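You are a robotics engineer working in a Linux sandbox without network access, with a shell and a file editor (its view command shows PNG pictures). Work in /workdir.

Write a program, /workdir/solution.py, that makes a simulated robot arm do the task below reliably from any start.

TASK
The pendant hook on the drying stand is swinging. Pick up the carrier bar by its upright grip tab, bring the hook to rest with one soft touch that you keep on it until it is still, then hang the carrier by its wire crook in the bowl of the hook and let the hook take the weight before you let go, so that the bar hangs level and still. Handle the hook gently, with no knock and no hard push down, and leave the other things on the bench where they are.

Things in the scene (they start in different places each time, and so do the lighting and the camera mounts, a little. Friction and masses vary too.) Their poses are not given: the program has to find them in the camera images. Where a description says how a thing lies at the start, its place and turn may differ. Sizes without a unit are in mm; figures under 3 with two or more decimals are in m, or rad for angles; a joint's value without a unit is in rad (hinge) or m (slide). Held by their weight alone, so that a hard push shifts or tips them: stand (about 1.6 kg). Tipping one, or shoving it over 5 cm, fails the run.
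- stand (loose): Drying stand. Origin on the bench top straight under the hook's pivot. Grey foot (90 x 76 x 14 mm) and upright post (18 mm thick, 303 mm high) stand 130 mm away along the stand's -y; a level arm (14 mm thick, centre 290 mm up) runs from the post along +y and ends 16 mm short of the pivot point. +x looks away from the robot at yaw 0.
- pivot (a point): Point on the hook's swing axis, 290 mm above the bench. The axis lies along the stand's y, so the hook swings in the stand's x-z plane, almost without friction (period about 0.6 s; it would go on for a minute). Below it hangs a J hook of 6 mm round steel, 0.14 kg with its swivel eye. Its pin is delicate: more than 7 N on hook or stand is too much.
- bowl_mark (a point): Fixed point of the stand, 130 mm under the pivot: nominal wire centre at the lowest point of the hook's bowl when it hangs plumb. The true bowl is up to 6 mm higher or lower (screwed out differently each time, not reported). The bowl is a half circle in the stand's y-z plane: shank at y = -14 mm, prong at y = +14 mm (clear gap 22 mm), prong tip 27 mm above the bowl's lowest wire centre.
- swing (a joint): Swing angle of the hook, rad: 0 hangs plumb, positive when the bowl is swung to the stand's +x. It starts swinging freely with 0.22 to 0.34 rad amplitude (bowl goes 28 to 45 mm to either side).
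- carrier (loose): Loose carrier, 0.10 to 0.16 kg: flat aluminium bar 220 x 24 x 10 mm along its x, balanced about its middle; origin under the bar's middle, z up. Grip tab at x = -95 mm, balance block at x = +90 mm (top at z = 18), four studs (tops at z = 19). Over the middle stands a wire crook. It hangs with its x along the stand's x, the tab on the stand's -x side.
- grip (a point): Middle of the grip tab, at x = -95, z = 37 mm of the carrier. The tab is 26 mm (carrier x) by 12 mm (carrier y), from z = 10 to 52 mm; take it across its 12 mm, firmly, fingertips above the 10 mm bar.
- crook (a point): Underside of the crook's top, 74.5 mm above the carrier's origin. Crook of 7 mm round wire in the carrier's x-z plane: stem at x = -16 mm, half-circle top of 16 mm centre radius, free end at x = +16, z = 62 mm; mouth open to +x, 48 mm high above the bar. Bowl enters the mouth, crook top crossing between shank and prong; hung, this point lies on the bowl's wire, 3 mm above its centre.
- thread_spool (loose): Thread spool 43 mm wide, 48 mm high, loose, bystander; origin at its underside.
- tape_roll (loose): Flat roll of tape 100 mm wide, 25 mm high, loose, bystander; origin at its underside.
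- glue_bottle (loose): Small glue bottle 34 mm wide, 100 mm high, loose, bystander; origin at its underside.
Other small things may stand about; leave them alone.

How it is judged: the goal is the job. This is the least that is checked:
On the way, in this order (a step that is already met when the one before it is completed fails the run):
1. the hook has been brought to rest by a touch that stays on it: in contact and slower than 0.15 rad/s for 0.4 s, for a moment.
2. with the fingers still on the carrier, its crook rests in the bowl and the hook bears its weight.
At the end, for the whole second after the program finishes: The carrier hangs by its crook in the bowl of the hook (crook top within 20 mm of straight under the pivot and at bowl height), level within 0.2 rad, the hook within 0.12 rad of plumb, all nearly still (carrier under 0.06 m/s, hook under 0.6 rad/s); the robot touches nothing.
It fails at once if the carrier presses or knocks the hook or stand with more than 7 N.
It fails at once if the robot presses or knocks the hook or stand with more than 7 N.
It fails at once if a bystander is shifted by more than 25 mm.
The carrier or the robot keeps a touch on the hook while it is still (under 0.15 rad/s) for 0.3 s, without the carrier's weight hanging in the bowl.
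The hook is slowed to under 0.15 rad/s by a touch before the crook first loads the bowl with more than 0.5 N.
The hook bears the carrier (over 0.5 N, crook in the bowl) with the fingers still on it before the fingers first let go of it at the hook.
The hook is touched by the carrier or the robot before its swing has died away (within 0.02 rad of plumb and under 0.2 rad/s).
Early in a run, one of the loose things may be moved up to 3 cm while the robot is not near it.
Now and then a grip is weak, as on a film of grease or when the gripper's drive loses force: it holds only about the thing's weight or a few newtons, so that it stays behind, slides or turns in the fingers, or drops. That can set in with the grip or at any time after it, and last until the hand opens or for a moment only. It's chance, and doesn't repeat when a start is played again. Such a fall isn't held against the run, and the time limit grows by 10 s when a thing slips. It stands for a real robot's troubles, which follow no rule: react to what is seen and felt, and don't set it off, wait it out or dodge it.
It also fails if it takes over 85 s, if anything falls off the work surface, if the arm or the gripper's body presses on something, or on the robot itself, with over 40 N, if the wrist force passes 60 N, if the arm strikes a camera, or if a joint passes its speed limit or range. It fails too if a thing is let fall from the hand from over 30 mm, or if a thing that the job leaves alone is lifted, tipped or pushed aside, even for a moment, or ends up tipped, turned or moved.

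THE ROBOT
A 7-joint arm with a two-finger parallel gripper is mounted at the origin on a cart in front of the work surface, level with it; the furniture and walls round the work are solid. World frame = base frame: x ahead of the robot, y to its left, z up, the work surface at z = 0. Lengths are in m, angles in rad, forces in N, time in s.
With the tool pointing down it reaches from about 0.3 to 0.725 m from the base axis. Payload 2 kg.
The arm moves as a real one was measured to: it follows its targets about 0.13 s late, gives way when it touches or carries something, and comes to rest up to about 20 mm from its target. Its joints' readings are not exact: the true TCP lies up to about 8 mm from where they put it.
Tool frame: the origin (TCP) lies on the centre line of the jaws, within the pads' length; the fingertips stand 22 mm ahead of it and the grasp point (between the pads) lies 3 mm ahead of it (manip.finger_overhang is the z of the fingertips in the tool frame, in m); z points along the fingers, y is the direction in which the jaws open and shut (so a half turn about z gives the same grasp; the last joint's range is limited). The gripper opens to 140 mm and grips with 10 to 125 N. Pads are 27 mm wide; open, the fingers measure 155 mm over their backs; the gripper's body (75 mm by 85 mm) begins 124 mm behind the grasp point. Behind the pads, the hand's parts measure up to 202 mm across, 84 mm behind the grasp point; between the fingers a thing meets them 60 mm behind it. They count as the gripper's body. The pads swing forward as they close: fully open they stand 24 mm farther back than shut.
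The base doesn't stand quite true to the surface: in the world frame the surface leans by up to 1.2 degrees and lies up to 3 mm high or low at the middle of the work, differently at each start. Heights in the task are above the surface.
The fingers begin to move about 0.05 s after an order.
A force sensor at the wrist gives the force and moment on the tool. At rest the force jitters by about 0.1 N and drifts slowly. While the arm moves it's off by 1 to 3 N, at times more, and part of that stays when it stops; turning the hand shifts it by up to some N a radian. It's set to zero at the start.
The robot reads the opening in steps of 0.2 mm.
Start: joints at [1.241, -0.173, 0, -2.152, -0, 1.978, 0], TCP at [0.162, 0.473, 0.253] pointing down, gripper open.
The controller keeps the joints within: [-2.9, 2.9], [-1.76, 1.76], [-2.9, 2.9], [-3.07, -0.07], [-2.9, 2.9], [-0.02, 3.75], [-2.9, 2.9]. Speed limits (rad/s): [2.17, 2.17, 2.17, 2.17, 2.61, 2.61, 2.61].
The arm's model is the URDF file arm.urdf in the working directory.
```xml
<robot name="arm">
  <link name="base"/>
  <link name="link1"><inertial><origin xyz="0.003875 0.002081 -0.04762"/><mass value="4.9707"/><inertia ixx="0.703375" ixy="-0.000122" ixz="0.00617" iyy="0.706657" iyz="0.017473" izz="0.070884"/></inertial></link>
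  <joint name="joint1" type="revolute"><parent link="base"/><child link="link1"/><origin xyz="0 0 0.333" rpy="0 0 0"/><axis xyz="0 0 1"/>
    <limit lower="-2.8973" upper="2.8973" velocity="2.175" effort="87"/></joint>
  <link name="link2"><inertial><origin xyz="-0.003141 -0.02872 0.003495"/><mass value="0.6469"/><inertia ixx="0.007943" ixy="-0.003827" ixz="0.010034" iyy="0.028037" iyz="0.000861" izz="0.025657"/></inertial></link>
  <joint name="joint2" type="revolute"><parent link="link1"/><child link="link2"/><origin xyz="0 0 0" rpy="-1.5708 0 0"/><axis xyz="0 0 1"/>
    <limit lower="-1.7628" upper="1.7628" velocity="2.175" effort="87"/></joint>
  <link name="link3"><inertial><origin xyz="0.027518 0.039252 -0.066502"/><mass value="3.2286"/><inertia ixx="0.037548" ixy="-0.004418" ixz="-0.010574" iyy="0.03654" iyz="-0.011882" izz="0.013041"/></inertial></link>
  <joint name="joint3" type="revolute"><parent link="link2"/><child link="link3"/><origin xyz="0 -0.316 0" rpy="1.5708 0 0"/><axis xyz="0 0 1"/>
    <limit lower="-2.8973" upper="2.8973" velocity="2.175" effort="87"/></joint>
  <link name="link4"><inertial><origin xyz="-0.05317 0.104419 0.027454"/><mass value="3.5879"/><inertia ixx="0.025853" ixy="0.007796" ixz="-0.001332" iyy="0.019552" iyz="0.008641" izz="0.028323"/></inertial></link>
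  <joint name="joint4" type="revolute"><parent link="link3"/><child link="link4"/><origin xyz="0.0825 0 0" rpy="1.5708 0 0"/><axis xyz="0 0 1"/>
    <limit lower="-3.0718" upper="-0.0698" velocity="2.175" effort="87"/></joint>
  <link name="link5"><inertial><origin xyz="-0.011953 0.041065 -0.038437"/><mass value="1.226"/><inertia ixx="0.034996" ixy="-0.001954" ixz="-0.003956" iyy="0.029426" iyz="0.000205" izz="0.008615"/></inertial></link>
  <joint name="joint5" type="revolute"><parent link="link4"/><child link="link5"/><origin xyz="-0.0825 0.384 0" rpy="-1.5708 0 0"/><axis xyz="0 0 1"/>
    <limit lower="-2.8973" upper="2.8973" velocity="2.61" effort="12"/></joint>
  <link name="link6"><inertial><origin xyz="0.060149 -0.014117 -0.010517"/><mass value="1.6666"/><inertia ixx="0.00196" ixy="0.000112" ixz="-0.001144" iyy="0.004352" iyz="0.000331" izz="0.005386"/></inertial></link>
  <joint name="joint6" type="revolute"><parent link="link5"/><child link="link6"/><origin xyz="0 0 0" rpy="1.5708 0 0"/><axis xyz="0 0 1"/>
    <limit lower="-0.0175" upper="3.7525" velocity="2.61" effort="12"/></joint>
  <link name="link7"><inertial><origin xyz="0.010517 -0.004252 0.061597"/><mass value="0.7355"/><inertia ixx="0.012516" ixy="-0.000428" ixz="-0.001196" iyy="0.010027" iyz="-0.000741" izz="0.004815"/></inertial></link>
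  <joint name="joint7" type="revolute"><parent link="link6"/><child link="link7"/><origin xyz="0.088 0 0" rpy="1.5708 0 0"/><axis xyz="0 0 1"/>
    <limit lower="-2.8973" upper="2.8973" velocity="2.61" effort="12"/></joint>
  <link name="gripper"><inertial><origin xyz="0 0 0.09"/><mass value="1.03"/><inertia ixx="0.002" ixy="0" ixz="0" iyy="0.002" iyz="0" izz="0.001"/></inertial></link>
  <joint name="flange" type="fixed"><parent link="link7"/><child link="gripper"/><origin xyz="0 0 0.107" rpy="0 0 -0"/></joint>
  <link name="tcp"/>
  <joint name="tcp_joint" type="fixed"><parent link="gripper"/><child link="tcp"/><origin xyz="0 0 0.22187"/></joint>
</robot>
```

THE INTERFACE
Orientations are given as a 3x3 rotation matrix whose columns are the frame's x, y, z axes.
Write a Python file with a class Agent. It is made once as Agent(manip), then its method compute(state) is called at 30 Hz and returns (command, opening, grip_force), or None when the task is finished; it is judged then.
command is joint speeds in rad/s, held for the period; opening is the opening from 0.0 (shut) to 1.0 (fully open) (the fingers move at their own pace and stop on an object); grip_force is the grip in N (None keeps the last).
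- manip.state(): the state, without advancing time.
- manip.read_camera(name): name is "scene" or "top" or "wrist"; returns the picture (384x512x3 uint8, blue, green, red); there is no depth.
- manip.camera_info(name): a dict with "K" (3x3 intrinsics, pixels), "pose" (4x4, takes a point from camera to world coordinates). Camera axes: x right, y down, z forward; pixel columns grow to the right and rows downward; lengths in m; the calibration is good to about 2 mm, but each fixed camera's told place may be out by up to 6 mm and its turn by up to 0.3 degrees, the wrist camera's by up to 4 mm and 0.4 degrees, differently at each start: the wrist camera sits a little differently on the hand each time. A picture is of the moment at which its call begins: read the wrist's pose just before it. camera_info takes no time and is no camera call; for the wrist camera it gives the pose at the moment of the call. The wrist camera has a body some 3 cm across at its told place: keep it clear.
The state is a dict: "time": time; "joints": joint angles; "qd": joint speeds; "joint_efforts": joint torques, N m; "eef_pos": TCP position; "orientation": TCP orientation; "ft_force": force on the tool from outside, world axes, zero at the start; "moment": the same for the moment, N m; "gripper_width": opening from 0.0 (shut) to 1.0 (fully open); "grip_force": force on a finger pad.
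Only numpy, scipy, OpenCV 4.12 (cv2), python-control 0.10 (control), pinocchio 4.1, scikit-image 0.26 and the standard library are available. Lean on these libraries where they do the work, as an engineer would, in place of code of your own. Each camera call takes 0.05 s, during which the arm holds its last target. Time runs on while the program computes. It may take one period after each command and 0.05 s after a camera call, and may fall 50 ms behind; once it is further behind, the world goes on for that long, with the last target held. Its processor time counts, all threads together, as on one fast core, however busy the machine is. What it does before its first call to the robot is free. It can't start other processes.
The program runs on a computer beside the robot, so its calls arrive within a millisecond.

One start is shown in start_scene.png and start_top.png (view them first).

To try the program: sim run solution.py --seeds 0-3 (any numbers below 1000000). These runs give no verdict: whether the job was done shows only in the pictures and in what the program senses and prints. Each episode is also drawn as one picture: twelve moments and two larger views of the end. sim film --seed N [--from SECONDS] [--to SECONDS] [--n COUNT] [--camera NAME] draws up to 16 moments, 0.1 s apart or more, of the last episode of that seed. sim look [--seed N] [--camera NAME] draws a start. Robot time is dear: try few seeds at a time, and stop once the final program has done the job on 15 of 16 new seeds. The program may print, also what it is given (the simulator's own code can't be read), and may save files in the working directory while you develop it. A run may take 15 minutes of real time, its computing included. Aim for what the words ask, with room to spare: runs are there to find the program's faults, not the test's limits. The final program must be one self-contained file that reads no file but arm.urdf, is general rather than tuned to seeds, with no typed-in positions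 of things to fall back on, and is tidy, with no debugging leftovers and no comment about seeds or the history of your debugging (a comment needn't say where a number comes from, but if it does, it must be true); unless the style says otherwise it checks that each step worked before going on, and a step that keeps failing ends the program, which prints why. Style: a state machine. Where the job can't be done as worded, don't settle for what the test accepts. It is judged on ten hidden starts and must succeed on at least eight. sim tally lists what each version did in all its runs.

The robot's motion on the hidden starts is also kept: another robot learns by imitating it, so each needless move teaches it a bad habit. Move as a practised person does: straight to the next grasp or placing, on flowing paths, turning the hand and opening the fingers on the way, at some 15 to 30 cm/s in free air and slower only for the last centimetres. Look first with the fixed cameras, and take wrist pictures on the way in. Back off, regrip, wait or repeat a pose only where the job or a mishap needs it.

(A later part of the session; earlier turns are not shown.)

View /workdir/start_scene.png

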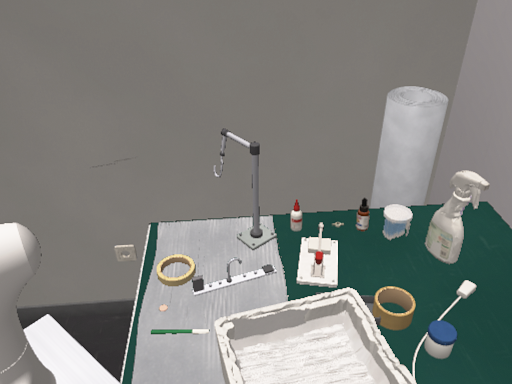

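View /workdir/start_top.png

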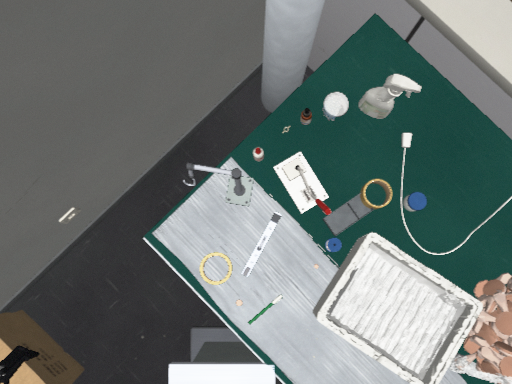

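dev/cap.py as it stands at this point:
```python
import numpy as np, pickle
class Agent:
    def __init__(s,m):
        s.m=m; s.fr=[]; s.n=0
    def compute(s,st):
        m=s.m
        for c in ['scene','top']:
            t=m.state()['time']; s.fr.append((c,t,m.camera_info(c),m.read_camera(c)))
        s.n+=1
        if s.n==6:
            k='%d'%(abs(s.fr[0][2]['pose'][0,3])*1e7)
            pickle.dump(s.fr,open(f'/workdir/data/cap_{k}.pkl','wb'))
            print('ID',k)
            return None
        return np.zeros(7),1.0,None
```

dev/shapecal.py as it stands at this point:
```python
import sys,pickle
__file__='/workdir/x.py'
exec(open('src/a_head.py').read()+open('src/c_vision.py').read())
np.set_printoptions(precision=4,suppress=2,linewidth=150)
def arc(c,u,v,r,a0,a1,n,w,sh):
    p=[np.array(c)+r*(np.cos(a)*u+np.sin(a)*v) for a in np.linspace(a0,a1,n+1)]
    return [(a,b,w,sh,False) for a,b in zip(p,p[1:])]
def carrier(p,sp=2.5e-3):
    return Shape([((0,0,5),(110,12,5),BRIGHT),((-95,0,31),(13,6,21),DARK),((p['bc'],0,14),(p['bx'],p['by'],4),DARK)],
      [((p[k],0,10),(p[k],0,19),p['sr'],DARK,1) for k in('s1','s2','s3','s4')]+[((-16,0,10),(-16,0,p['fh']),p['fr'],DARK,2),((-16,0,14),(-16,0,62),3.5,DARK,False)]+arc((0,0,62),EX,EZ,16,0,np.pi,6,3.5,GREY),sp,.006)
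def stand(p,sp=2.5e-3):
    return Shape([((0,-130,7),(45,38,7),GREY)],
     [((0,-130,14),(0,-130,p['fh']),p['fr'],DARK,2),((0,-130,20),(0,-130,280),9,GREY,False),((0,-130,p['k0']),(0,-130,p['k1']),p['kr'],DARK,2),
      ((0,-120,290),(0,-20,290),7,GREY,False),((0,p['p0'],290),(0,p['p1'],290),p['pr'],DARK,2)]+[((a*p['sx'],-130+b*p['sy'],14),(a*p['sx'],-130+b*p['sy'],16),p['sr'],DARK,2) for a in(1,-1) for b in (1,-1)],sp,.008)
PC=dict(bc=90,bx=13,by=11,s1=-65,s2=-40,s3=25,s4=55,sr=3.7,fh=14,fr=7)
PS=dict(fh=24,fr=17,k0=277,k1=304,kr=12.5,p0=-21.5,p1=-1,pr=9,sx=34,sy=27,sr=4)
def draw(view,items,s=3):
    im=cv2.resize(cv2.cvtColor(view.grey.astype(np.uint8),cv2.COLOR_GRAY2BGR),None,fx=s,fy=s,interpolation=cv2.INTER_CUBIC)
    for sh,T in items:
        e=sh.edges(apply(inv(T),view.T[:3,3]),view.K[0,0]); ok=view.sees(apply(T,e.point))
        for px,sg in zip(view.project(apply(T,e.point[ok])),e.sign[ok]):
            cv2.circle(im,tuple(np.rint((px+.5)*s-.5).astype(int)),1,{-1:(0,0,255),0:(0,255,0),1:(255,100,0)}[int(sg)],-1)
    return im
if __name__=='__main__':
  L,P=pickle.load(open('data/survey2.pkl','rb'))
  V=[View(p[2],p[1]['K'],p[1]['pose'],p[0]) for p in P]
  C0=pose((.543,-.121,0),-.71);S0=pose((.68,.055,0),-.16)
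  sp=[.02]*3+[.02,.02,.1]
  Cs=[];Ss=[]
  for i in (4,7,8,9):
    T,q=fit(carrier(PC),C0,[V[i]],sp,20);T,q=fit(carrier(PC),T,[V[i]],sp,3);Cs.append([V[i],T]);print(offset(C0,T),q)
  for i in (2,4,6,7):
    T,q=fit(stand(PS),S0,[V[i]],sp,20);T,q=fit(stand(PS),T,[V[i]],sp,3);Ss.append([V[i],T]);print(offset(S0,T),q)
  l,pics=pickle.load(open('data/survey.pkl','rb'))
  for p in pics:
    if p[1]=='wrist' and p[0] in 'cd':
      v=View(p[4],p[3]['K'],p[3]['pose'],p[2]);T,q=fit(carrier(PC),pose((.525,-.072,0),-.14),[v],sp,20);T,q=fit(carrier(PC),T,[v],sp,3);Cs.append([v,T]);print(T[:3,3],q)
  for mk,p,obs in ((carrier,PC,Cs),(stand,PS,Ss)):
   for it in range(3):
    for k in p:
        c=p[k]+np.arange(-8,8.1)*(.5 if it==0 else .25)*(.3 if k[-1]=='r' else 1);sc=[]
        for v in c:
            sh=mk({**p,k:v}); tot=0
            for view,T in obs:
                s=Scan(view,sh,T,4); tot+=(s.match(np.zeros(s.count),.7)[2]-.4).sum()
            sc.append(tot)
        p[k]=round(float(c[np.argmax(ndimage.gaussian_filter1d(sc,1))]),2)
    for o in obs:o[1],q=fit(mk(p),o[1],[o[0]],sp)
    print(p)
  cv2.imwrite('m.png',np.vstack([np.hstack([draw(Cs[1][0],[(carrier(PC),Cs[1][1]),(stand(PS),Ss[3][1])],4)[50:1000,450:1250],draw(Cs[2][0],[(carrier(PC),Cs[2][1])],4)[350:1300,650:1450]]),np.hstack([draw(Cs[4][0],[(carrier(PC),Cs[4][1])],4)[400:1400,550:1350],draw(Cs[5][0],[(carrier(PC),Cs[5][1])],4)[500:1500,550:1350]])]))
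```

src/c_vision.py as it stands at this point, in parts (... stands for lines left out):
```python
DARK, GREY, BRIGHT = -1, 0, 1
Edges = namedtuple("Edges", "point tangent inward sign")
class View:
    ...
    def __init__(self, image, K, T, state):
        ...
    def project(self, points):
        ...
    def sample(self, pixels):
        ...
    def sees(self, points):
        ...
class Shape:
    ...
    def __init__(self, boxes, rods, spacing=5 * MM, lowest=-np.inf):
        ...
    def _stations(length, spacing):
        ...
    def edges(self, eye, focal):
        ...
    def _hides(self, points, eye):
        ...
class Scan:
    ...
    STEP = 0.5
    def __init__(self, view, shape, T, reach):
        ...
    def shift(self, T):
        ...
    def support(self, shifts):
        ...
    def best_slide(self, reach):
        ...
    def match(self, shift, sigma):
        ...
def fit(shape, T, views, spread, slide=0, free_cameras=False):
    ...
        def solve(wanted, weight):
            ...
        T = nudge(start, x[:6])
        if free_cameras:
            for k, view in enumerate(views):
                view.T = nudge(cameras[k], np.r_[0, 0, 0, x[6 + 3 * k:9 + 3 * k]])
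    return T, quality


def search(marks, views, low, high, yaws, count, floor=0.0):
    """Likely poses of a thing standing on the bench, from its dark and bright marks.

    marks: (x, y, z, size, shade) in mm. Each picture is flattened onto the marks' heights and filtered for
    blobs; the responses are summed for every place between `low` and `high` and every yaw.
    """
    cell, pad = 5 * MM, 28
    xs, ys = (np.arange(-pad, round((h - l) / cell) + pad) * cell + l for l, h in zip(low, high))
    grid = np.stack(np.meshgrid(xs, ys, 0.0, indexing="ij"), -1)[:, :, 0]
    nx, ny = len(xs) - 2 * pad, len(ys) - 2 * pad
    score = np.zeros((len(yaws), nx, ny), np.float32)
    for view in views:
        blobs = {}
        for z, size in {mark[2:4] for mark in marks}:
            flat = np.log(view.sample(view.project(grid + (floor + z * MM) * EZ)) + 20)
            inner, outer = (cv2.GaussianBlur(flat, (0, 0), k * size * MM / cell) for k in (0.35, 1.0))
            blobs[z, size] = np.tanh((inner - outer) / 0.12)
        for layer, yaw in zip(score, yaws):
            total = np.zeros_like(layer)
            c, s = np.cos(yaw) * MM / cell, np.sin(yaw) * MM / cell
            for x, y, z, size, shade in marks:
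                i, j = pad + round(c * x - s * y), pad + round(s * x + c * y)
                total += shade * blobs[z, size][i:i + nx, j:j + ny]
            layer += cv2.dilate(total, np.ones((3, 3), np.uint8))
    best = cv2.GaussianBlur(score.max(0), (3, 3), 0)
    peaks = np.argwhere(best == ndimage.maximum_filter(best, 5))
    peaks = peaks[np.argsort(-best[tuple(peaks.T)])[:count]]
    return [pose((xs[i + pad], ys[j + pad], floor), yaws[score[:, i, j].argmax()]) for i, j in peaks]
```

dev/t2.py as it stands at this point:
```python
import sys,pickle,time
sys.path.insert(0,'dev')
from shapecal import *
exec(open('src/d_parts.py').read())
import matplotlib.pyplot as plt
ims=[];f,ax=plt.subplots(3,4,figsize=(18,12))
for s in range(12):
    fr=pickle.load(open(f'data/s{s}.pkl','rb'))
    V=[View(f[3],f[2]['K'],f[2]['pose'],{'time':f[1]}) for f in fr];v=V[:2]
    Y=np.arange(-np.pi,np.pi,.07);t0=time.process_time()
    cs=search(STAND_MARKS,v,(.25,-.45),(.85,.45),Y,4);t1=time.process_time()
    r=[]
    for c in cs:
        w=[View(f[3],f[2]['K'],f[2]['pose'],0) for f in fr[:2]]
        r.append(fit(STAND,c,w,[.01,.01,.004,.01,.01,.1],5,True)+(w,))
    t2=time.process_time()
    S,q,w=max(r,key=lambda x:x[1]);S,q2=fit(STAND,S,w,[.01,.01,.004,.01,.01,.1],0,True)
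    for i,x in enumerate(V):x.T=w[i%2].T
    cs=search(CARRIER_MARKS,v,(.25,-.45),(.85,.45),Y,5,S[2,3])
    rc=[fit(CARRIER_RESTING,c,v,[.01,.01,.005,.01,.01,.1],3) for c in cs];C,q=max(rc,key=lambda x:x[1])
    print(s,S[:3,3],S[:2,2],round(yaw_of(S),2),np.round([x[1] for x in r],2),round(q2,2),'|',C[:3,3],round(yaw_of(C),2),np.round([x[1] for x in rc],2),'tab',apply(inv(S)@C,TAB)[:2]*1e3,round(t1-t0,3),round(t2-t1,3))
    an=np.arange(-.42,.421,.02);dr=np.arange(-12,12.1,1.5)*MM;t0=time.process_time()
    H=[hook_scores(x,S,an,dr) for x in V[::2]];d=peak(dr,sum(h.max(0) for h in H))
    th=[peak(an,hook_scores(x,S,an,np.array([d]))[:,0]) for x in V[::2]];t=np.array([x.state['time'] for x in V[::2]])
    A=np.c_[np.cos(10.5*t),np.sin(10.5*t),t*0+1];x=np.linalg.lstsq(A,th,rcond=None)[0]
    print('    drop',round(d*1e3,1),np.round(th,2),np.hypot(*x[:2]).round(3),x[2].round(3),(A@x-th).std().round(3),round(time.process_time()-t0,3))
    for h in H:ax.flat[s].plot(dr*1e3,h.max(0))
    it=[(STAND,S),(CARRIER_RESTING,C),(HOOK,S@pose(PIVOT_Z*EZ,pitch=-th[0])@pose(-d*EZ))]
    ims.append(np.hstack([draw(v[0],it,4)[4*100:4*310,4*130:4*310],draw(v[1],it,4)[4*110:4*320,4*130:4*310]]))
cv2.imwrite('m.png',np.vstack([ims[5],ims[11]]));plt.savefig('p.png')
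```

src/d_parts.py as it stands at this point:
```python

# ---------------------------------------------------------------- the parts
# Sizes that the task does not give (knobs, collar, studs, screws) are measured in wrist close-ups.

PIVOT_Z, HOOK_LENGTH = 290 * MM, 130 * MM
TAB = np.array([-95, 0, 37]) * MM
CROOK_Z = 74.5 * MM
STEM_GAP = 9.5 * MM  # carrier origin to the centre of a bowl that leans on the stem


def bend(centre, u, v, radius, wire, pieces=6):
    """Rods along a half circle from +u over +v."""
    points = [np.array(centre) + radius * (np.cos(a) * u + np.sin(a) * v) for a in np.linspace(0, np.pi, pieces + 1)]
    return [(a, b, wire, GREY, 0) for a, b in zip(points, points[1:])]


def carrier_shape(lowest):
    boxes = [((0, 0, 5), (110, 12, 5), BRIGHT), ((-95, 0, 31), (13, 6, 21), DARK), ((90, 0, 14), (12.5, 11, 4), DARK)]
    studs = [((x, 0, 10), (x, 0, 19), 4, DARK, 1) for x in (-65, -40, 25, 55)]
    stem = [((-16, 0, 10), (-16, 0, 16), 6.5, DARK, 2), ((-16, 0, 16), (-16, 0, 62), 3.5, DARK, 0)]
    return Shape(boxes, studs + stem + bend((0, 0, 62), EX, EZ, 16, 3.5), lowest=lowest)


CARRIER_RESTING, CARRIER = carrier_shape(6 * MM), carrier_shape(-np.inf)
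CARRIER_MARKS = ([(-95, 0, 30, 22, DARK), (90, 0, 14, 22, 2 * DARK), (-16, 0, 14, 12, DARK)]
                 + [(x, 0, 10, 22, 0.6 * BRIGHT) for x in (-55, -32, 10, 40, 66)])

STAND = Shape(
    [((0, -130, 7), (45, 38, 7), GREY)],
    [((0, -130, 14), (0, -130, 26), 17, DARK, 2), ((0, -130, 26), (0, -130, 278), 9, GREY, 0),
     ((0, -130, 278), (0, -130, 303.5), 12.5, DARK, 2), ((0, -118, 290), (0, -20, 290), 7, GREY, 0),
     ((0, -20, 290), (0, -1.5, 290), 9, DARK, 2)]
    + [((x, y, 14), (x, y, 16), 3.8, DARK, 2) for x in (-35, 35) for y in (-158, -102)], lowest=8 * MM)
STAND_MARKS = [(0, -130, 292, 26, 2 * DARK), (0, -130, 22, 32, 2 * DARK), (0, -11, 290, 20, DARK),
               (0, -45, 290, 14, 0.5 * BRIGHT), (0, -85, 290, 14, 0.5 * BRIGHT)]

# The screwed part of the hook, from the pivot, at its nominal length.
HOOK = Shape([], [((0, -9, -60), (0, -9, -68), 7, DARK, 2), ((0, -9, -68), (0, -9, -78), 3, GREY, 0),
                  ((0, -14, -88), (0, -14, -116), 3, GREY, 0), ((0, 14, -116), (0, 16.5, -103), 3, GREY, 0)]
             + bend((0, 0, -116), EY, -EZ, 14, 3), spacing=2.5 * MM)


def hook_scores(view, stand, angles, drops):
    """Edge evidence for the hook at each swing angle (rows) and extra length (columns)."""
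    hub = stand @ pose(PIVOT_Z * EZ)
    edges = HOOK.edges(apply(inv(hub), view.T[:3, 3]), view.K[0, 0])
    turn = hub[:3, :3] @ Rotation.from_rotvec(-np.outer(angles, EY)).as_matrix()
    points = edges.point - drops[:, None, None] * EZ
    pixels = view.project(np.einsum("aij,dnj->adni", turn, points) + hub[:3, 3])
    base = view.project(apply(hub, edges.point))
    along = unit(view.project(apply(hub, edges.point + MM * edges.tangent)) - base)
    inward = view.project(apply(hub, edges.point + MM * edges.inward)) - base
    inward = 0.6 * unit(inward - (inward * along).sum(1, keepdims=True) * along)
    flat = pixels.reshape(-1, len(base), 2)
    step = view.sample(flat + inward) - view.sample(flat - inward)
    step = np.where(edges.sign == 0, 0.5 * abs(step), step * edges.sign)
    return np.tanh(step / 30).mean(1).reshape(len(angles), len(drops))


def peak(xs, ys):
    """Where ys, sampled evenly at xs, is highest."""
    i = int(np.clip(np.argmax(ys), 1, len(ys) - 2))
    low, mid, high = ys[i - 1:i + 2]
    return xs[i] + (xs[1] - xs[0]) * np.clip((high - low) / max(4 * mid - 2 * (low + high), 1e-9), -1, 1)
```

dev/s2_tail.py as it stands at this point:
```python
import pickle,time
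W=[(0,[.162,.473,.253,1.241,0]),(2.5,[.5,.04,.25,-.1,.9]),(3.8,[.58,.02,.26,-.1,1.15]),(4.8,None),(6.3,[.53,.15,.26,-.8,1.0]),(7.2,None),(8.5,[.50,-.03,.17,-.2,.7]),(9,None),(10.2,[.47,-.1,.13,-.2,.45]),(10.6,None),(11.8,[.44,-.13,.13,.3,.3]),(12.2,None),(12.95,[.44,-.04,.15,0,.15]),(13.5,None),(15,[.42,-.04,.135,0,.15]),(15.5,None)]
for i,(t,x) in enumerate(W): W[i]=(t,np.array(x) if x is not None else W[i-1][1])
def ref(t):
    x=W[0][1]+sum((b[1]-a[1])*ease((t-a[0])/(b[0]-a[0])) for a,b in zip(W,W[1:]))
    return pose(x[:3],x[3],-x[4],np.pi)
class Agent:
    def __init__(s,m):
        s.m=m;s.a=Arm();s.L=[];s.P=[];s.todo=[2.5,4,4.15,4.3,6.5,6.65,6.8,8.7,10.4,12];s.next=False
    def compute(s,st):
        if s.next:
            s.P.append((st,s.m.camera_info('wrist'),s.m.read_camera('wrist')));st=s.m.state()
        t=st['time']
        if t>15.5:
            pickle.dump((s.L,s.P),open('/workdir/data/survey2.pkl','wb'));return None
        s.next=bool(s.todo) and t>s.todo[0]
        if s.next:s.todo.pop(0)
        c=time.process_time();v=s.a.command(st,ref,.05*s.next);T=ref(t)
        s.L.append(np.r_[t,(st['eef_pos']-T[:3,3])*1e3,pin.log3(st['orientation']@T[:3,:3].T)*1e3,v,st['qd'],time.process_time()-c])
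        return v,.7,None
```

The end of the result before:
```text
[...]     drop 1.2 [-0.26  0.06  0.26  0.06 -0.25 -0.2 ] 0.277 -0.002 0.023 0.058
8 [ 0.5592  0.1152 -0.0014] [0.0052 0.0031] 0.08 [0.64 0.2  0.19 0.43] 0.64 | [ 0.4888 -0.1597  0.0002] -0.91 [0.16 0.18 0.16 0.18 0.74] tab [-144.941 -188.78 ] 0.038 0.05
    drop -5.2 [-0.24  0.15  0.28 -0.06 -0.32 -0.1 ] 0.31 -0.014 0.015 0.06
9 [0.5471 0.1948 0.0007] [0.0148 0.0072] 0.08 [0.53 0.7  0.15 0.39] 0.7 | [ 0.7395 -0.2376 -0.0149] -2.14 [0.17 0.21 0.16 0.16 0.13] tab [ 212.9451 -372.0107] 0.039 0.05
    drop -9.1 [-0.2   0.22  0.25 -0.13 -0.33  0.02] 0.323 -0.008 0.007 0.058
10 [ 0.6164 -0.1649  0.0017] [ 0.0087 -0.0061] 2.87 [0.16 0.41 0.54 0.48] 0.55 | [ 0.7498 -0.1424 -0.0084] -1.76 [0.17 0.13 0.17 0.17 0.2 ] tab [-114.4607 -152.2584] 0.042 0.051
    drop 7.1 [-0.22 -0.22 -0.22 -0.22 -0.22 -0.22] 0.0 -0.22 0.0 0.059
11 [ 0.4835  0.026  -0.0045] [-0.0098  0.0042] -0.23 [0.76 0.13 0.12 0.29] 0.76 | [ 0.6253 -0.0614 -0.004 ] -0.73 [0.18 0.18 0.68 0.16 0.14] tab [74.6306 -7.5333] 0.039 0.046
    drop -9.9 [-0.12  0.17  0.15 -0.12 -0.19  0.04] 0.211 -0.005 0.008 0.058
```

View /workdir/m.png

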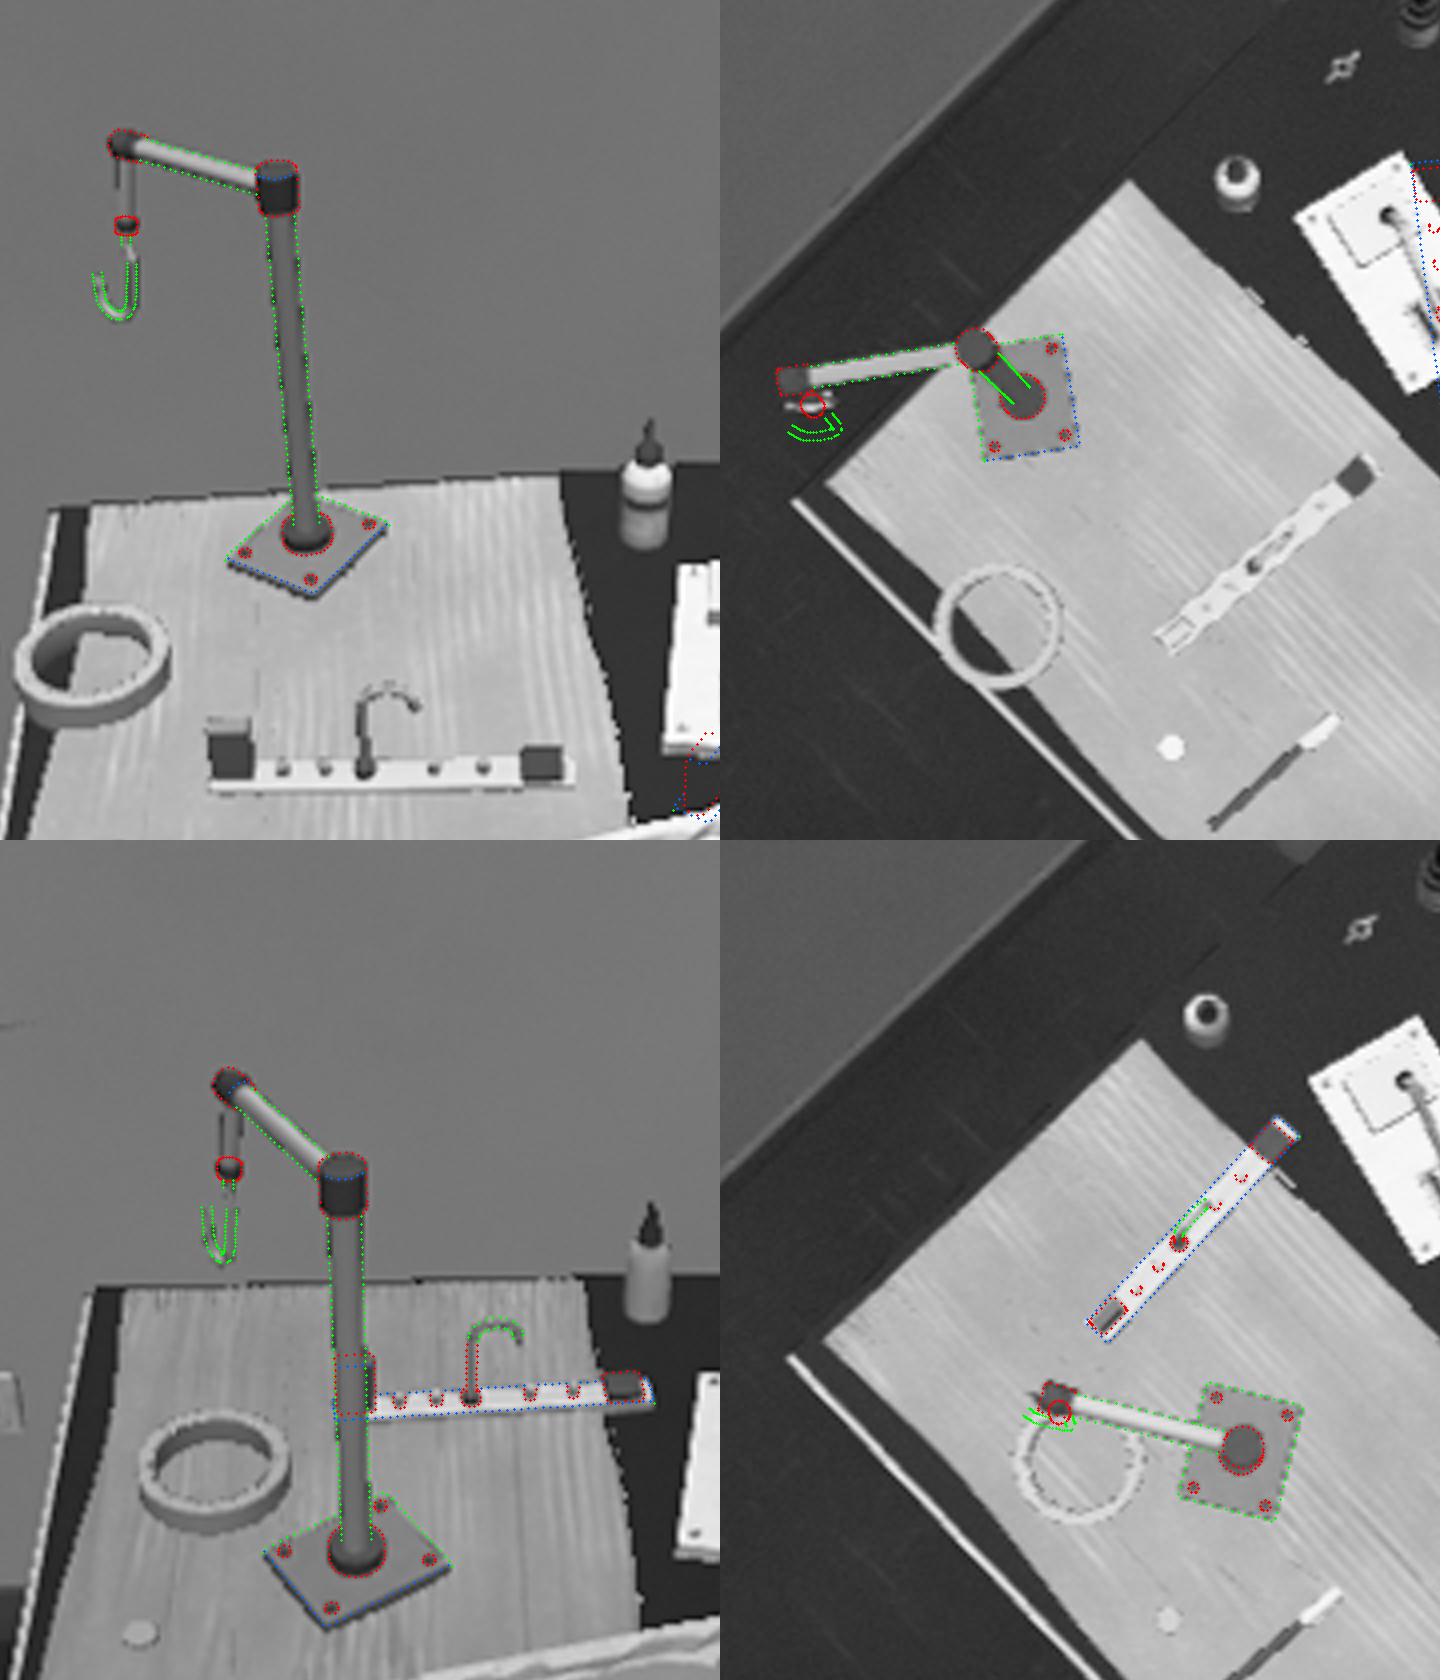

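```bash
cd /workdir; python3 - <<'E'
s=open('src/c_vision.py').read()
s=s[:s.index('def search(')]+'''def line_marks(start, end, z, count, towards_bright):
    """Marks for search() along a level edge."""
    return [(x, y, z, towards_bright) for x, y in np.linspace(start, end, count)]


def spot_marks(x, y, z, radius, count):
    """Marks for search() round a dark spot."""
    return [(x + radius * np.cos(a), y + radius * np.sin(a), z, a) for a in np.arange(count) * 2 * np.pi / count]


def search(marks, views, low, high, yaws, count, floor=0.0):
    """Likely poses of a thing on the bench, between the corners `low` and `high`.

    marks: (x, y, z, direction in which it gets brighter). Each picture is flattened onto the marks'
    heights, and the brightness slopes under the marks are summed for every place and yaw.
    """
    cell, pad, bins = 4 * MM, 45, 16
    xs, ys = (np.arange(-pad, round((h - l) / cell) + pad) * cell + l for l, h in zip(low, high))
    grid = np.stack(np.meshgrid(xs, ys, 0.0, indexing="ij"), -1)[:, :, 0]
    nx, ny = len(xs) - 2 * pad, len(ys) - 2 * pad
    x, y, heights, direction = np.array(marks).T
    score = np.zeros((len(yaws), nx, ny), np.float32)
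    for view in views:
        slopes = {}
        for z in set(heights):
            flat = cv2.GaussianBlur(view.sample(view.project(grid + (floor + z * MM) * EZ)), (0, 0), 0.7)
            gx, gy = np.gradient(flat)
            size = np.hypot(gx, gy) + 4
            for k, a in enumerate(np.arange(bins) * 2 * np.pi / bins):
                slopes[z, k] = cv2.addWeighted(gx / size, np.cos(a), gy / size, np.sin(a), 0)
        for layer, yaw in zip(score, yaws):
            c, s = np.cos(yaw) * MM / cell, np.sin(yaw) * MM / cell
            cells = np.rint([pad + c * x - s * y, pad + s * x + c * y, (direction + yaw) * bins / (2 * np.pi)])
            total = np.zeros_like(layer)
            for z, (i, j, k) in zip(heights, cells.T.astype(int).tolist()):
                total += slopes[z, k % bins][i:i + nx, j:j + ny]
            layer += cv2.dilate(total, np.ones((5, 5), np.uint8)) + 0.2 * total
    best, poses = score.max(0), []
    for _ in range(count):
        i, j = np.unravel_index(best.argmax(), best.shape)
        poses.append(pose((xs[i + pad], ys[j + pad], floor), yaws[score[:, i, j].argmax()]))
        best[max(i - 3, 0):i + 4, max(j - 3, 0):j + 4] = -np.inf
    return poses

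'''
open('src/c_vision.py','w').write(s)
s=open('src/d_parts.py').read()
a=s.index('CARRIER_MARKS');b=s.index('STAND = ')
s=s[:a]+'''CARRIER_MARKS = (line_marks((-75, 12), (68, 12), 10, 8, -np.pi / 2) + line_marks((-75, -12), (68, -12), 10, 8, np.pi / 2)
                 + line_marks((77, -6), (77, 6), 10, 3, np.pi) + spot_marks(90, 0, 14, 13, 8)
                 + spot_marks(-16, 0, 14, 6, 4) + spot_marks(-95, 0, 30, 12, 4))

'''+s[b:]
a=s.index('STAND_MARKS');b=s.index('# The screwed')
s=s[:a]+'''STAND_MARKS = (spot_marks(0, -130, 292, 14, 8) + spot_marks(0, -130, 18, 18, 8) + spot_marks(0, -11, 292, 10, 8)
               + line_marks((8, -105), (8, -30), 292, 5, np.pi) + line_marks((-8, -105), (-8, -30), 292, 5, 0))

'''+s[b:]
open('src/d_parts.py','w').write(s)
E
python3 dev/t2.py | grep -v drop
cat > dev/t3.py <<'E'
import sys;sys.path.insert(0,'dev')
from shapecal import *
exec(open('src/d_parts.py').read())
L,P=pickle.load(open('data/survey2.pkl','rb'))
H0=HOOK;an=np.arange(-.42,.421,.01);dr=np.arange(-12,12.1,.5)*MM
col=lambda y:Shape([], [((0, y, -60), (0, y, -68), 7, DARK, 2)],spacing=1.5e-3)
bowl=lambda y:Shape([], [((0, y-14, -95), (0, y-14, -116), 3, GREY, 0)]+ bend((0, y, -116), EY, -EZ, 14, 3,10), spacing=1.5 * MM)
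ims=[]
for i in range(1,7):
    p=P[i];v=View(p[2],p[1]['K'],p[1]['pose'],p[0]);S=pose((.68,.047,0),-.17)
    for sl in(15,3):S,q=fit(STAND,S,[v],[.02]*3+[.02,.02,.1],sl)
    HOOK=H0;h=hook_scores(v,S,an,dr);a,d=np.unravel_index(h.argmax(),h.shape);out=[an[a]]
    ims.append(draw(v,[(STAND,S),(H0,S@pose(PIVOT_Z*EZ,pitch=-an[a])@pose(-dr[d]*EZ))],4)[400:1300,1080:1350])
    for mk,ys in((col,np.arange(-13,-5,.5)),(bowl,np.arange(-4,4,.5))):
        r=[]
        for y in ys:
            HOOK=mk(y);h=hook_scores(v,S,an[a:a+1],dr)[0];r.append((h.max(),y,dr[h.argmax()]*1e3))
        out+=max(r)[1:]
    print(np.array(out))
cv2.imwrite('m.png',np.hstack(ims))
E
python3 dev/t3.py
```

View /workdir/m.png

```text
0 [0.5584 0.1784 0.0063] [ 0.0023 -0.0129] -0.06 [0.67 0.67 0.66 0.48] 0.67 | [ 0.5217 -0.0788  0.0039] -0.15 [0.74 0.43 0.18 0.2  0.23] tab [-116.0806 -250.5808] 0.19 0.083
1 [ 0.6775  0.0568 -0.0027] [0.014  0.0002] -0.17 [0.49 0.7  0.71 0.67] 0.71 | [ 0.5458 -0.1209 -0.0013] -0.69 [0.71 0.25 0.18 0.23 0.38] tab [-182.8027 -149.5859] 0.165 0.064
2 [ 0.5768  0.15   -0.0005] [-0.004  -0.0165] 0.05 [0.71 0.71 0.71 0.71] 0.71 | [ 0.5048 -0.1822 -0.0055] -0.57 [0.72 0.26 0.34 0.23 0.48] tab [-165.4643 -273.1362] 0.143 0.062
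3 [ 0.6337  0.0212 -0.0047] [-0.0195 -0.0046] -0.06 [0.75 0.75 0.46 0.27] 0.75 | [ 0.4949 -0.1945 -0.0082] -0.58 [0.71 0.25 0.4  0.27 0.22] tab [-208.4182 -175.6947] 0.141 0.06
4 [0.6323 0.1358 0.0016] [0.0125 0.0033] -0.05 [0.71 0.71 0.26 0.71] 0.71 | [ 0.5362 -0.1203  0.003 ] -0.64 [0.75 0.24 0.18 0.29 0.22] tab [-161.7552 -208.9389] 0.146 0.06
5 [0.5828 0.191  0.0002] [ 0.0026 -0.0149] 0.14 [0.71 0.7  0.72 0.71] 0.71 | [ 0.4762 -0.1302 -0.0032] -0.88 [0.72 0.25 0.19 0.24 0.21] tab [-201.1918 -221.0632] 0.161 0.065
6 [0.6622 0.0113 0.0036] [ 0.0105 -0.0027] -0.19 [0.69 0.52 0.52 0.56] 0.68 | [ 0.4918 -0.1192  0.0052] -0.71 [0.73 0.25 0.43 0.43 0.23] tab [-225.1304 -114.0767] 0.19 0.082
7 [0.6248 0.0838 0.0016] [-0.009  -0.0147] -0.16 [0.67 0.68 0.66 0.57] 0.67 | [ 0.5288 -0.1445 -0.0021] -0.35 [0.71 0.24 0.23 0.25 0.25] tab [-151.8738 -222.0581] 0.193 0.082
8 [ 0.5604  0.1151 -0.0008] [0.0044 0.0031] 0.08 [0.64 0.65 0.63 0.64] 0.64 | [ 0.49   -0.1599  0.0006] -0.91 [0.74 0.43 0.27 0.75 0.21] tab [-144.5776 -188.6818] 0.19 0.082
9 [0.5452 0.1961 0.0009] [0.0158 0.0064] 0.09 [0.7  0.7  0.71 0.48] 0.7 | [ 0.5377 -0.0936  0.0018] -0.67 [0.68 0.27 0.19 0.24 0.26] tab [-102.0525 -223.3188] 0.168 0.074
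10 [0.6834 0.0871 0.0032] [ 0.0114 -0.0087] -0.24 [0.47 0.68 0.68 0.46] 0.68 | [ 0.535  -0.1076  0.0028] -0.45 [0.73 0.25 0.42 0.21 0.23] tab [-191.277  -204.6431] 0.147 0.061
11 [ 0.4848  0.0258 -0.0041] [-0.0107  0.0043] -0.23 [0.76 0.76 0.75 0.29] 0.76 | [ 0.6265 -0.0618 -0.0034] -0.73 [0.68 0.27 0.38 0.25 0.25] tab [74.6626 -7.4907] 0.158 0.064
Traceback (most recent call last):
  File "/workdir/dev/t3.py", line 17, in <module>
    HOOK=mk(y);h=hook_scores(v,S,an[a:a+1],dr)[0];r.append((h.max(),y,dr[h.argmax()]*1e3))
                 ~~~~~~~~~~~^^^^^^^^^^^^^^^^^^
  File "<string>", line 47, in hook_scores
  File "<string>", line 163, in edges
IndexError: too many indices for array: array is 1-dimensional, but 2 were indexed
```

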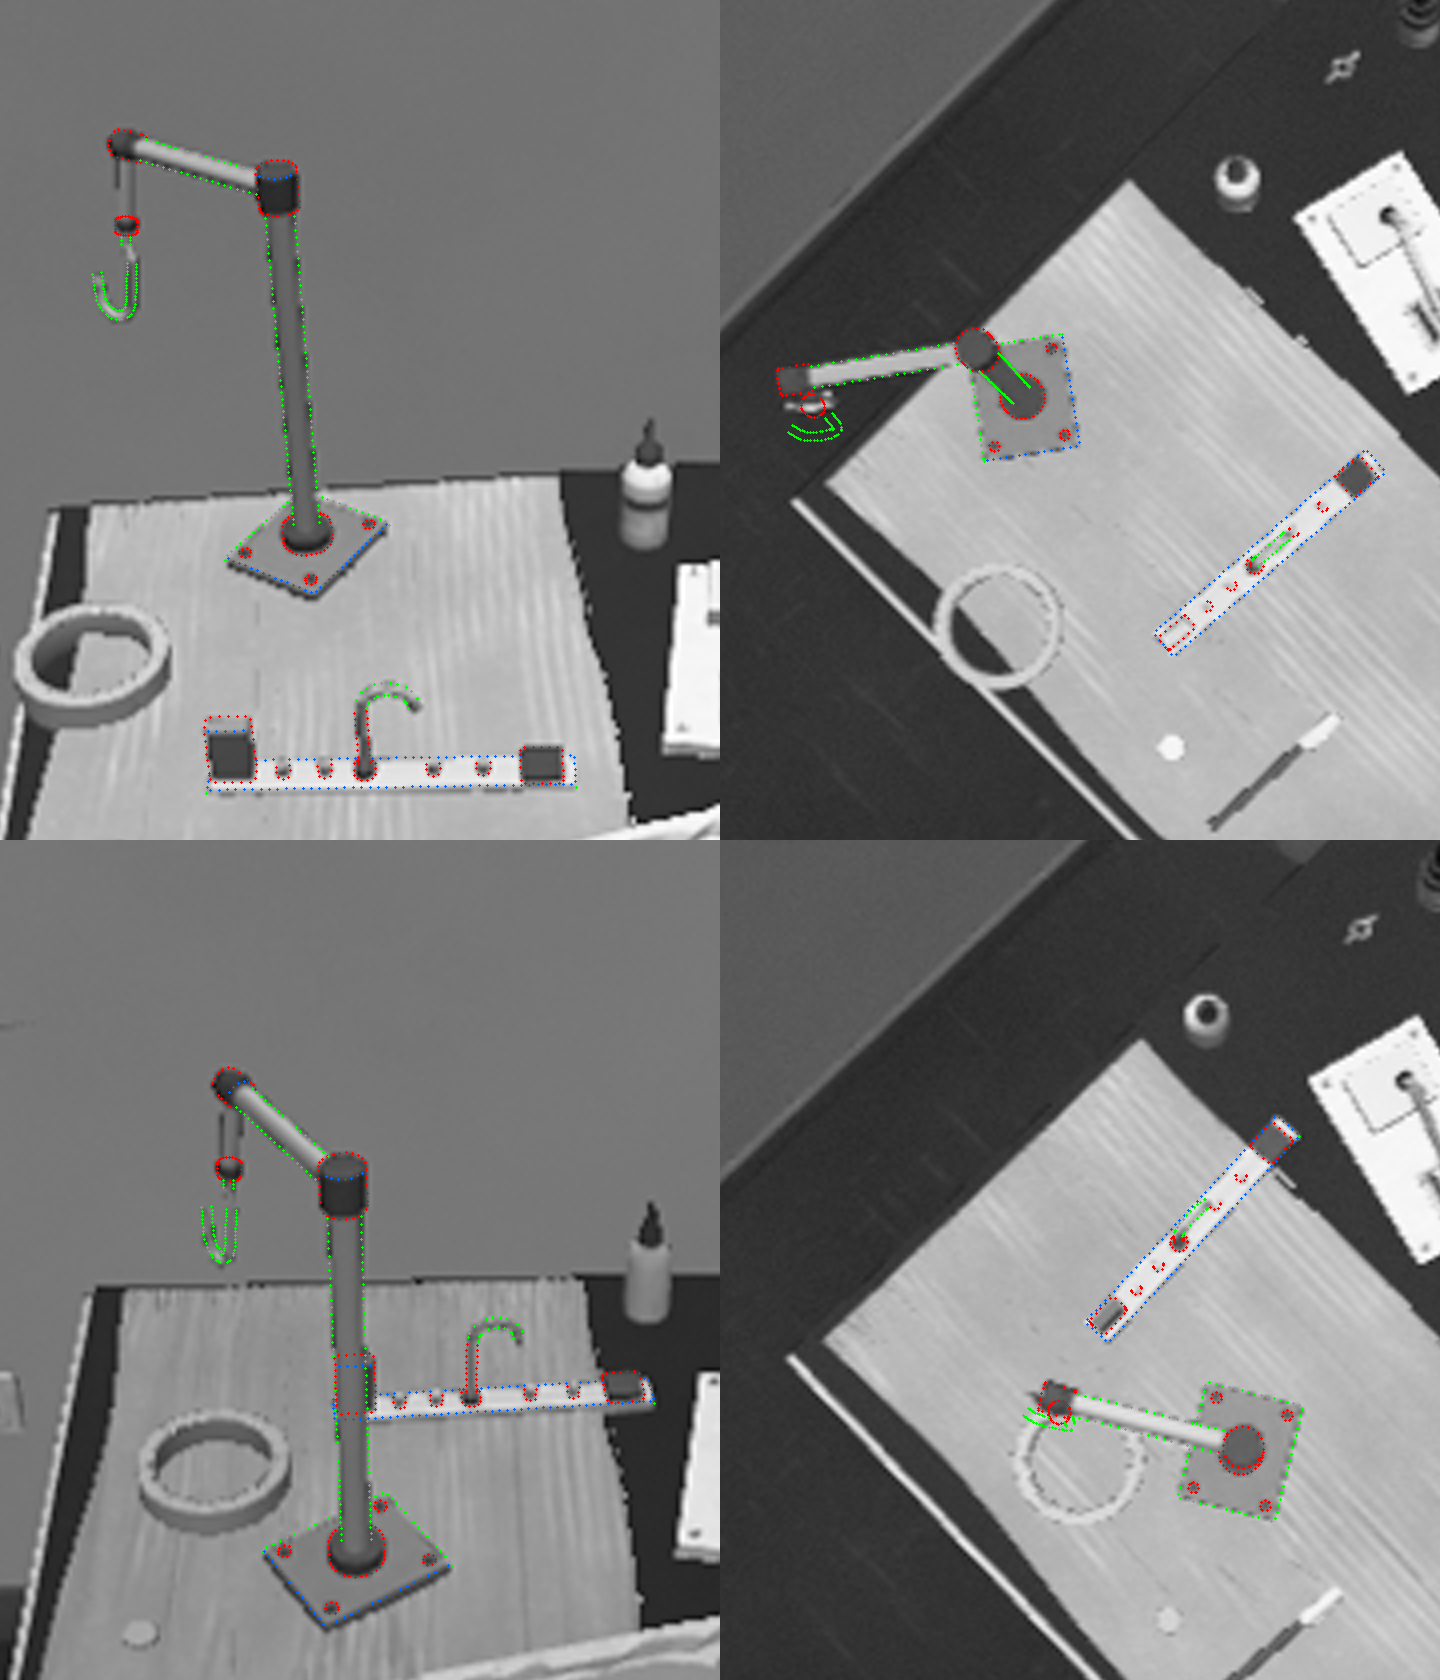

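```bash
cd /workdir; sed -i 's/(0, y-14, -116), 3, GREY, 0)/(0, y-14, -116), 3, GREY, 1)/' dev/t3.py; python3 dev/t3.py
for s in 28 50 54 37 59; do sim run dev/cap.py --seeds $s > log.txt; awk '/^seed .*ran/{s=$2; sub(":","",s)} /ID/{print "mv data/cap_"$2".pkl data/s"s".pkl"}' log.txt | sh; done
sed -i 's/for s in range(12):/for n,s in enumerate([int(a) for a in sys.argv[1:]]):/; s/ax.flat\[s\]/ax.flat[n%12]/; s/ims\[5\],ims\[11\]/ims[0],ims[1]/' dev/t2.py; echo 'pickle.dump(OUT,open("data/poses.pkl","wb"))' >> dev/t2.py; sed -i 's/^ims=\[\];/OUT={};ims=[];/; s/^    it=\[/    OUT[s]=S,C;it=[/' dev/t2.py; python3 dev/t2.py 28 50 54 37 59 $(seq 0 11) | head -10
```

```bash
cd /workdir; for s in $(seq 60 155); do f=$(sim look --seed $s --camera top | awk '{print $2}'); mv $f data/top_$s.png; done; python3 -c "
import cv2,numpy as np
r=[]
for s in range(60,156):
  a=cv2.resize(cv2.imread(f'data/top_{s}.png')[110:340,130:360],(160,160),interpolation=cv2.INTER_AREA); cv2.putText(a,str(s),(3,15),0,.5,(0,255,255)); r.append(a)
cv2.imwrite('m2.png',np.vstack([np.hstack(r[i*12:i*12+12]) for i in range(8)]))
"
```

View /workdir/m2.png

```text
[ 0.13 -9.    1.   -0.5   2.  ]
[-0.03 -9.    1.5  -1.    2.5 ]
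[-0.2 -8.5  2.   0.   6. ]
[ 0.16 -8.5   2.    0.    6.5 ]
[ 0.  -8.5  2.5 -0.5  7. ]
[-0.14 -8.5   2.5   0.    6.5 ]
28 [ 0.5671  0.0245 -0.0012] [-0.0106 -0.0052] -0.49 [0.66 0.66 0.65 0.69] 0.69 | [ 0.6062 -0.0336 -0.0019] -0.67 [0.68 0.26 0.24 0.38 0.23] tab [-31.5062 -15.3636] 0.126 0.047
    drop -6.4 [-0.16  0.13  0.2  -0.06 -0.22 -0.03] 0.22 -0.002 0.007 0.054
50 [ 0.5385 -0.0086 -0.0022] [ 0.0118 -0.0123] -0.32 [0.7  0.7  0.33 0.71] 0.7 | [ 0.5204 -0.0455 -0.0042] -0.25 [0.7  0.26 0.69 0.24 0.23] tab [-100.3902  -47.0761] 0.133 0.05
    drop -1.4 [-0.18  0.1   0.2  -0.   -0.22 -0.08] 0.217 -0.0 0.012 0.055
54 [ 0.5103 -0.0113 -0.0008] [ 0.0065 -0.006 ] -0.14 [0.7  0.7  0.69 0.7 ] 0.7 | [ 0.5725 -0.0693 -0.0024] -0.98 [0.62 0.26 0.24 0.62 0.22] tab [ 5.8366 21.6851] 0.117 0.045
    drop -10.3 [-0.14  0.16  0.18 -0.12 -0.25  0.04] 0.244 -0.01 0.009 0.071
37 [ 0.6313 -0.0122 -0.004 ] [0.0007 0.0169] -0.3 [0.71 0.71 0.71 0.45] 0.71 | [ 0.4897 -0.1918 -0.0007] -0.93 [0.71 0.25 0.15 0.17 0.23] tab [-159.6971 -157.4515] 0.127 0.053
    drop 0.0 [-0.27  0.1   0.31  0.04 -0.29 -0.18] 0.312 0.001 0.023 0.057
59 [ 0.485   0.2218 -0.0026] [-0.0009  0.0102] 0.11 [0.7  0.71 0.7  0.71] 0.7 | [ 0.5909 -0.0615  0.0009] -0.59 [0.69 0.27 0.27 0.17 0.34] tab [   0.5292 -232.3323] 0.117 0.048
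    drop -7.6 [-0.15  0.16  0.18 -0.1  -0.21  0.01] 0.222 -0.004 0.008 0.075
```

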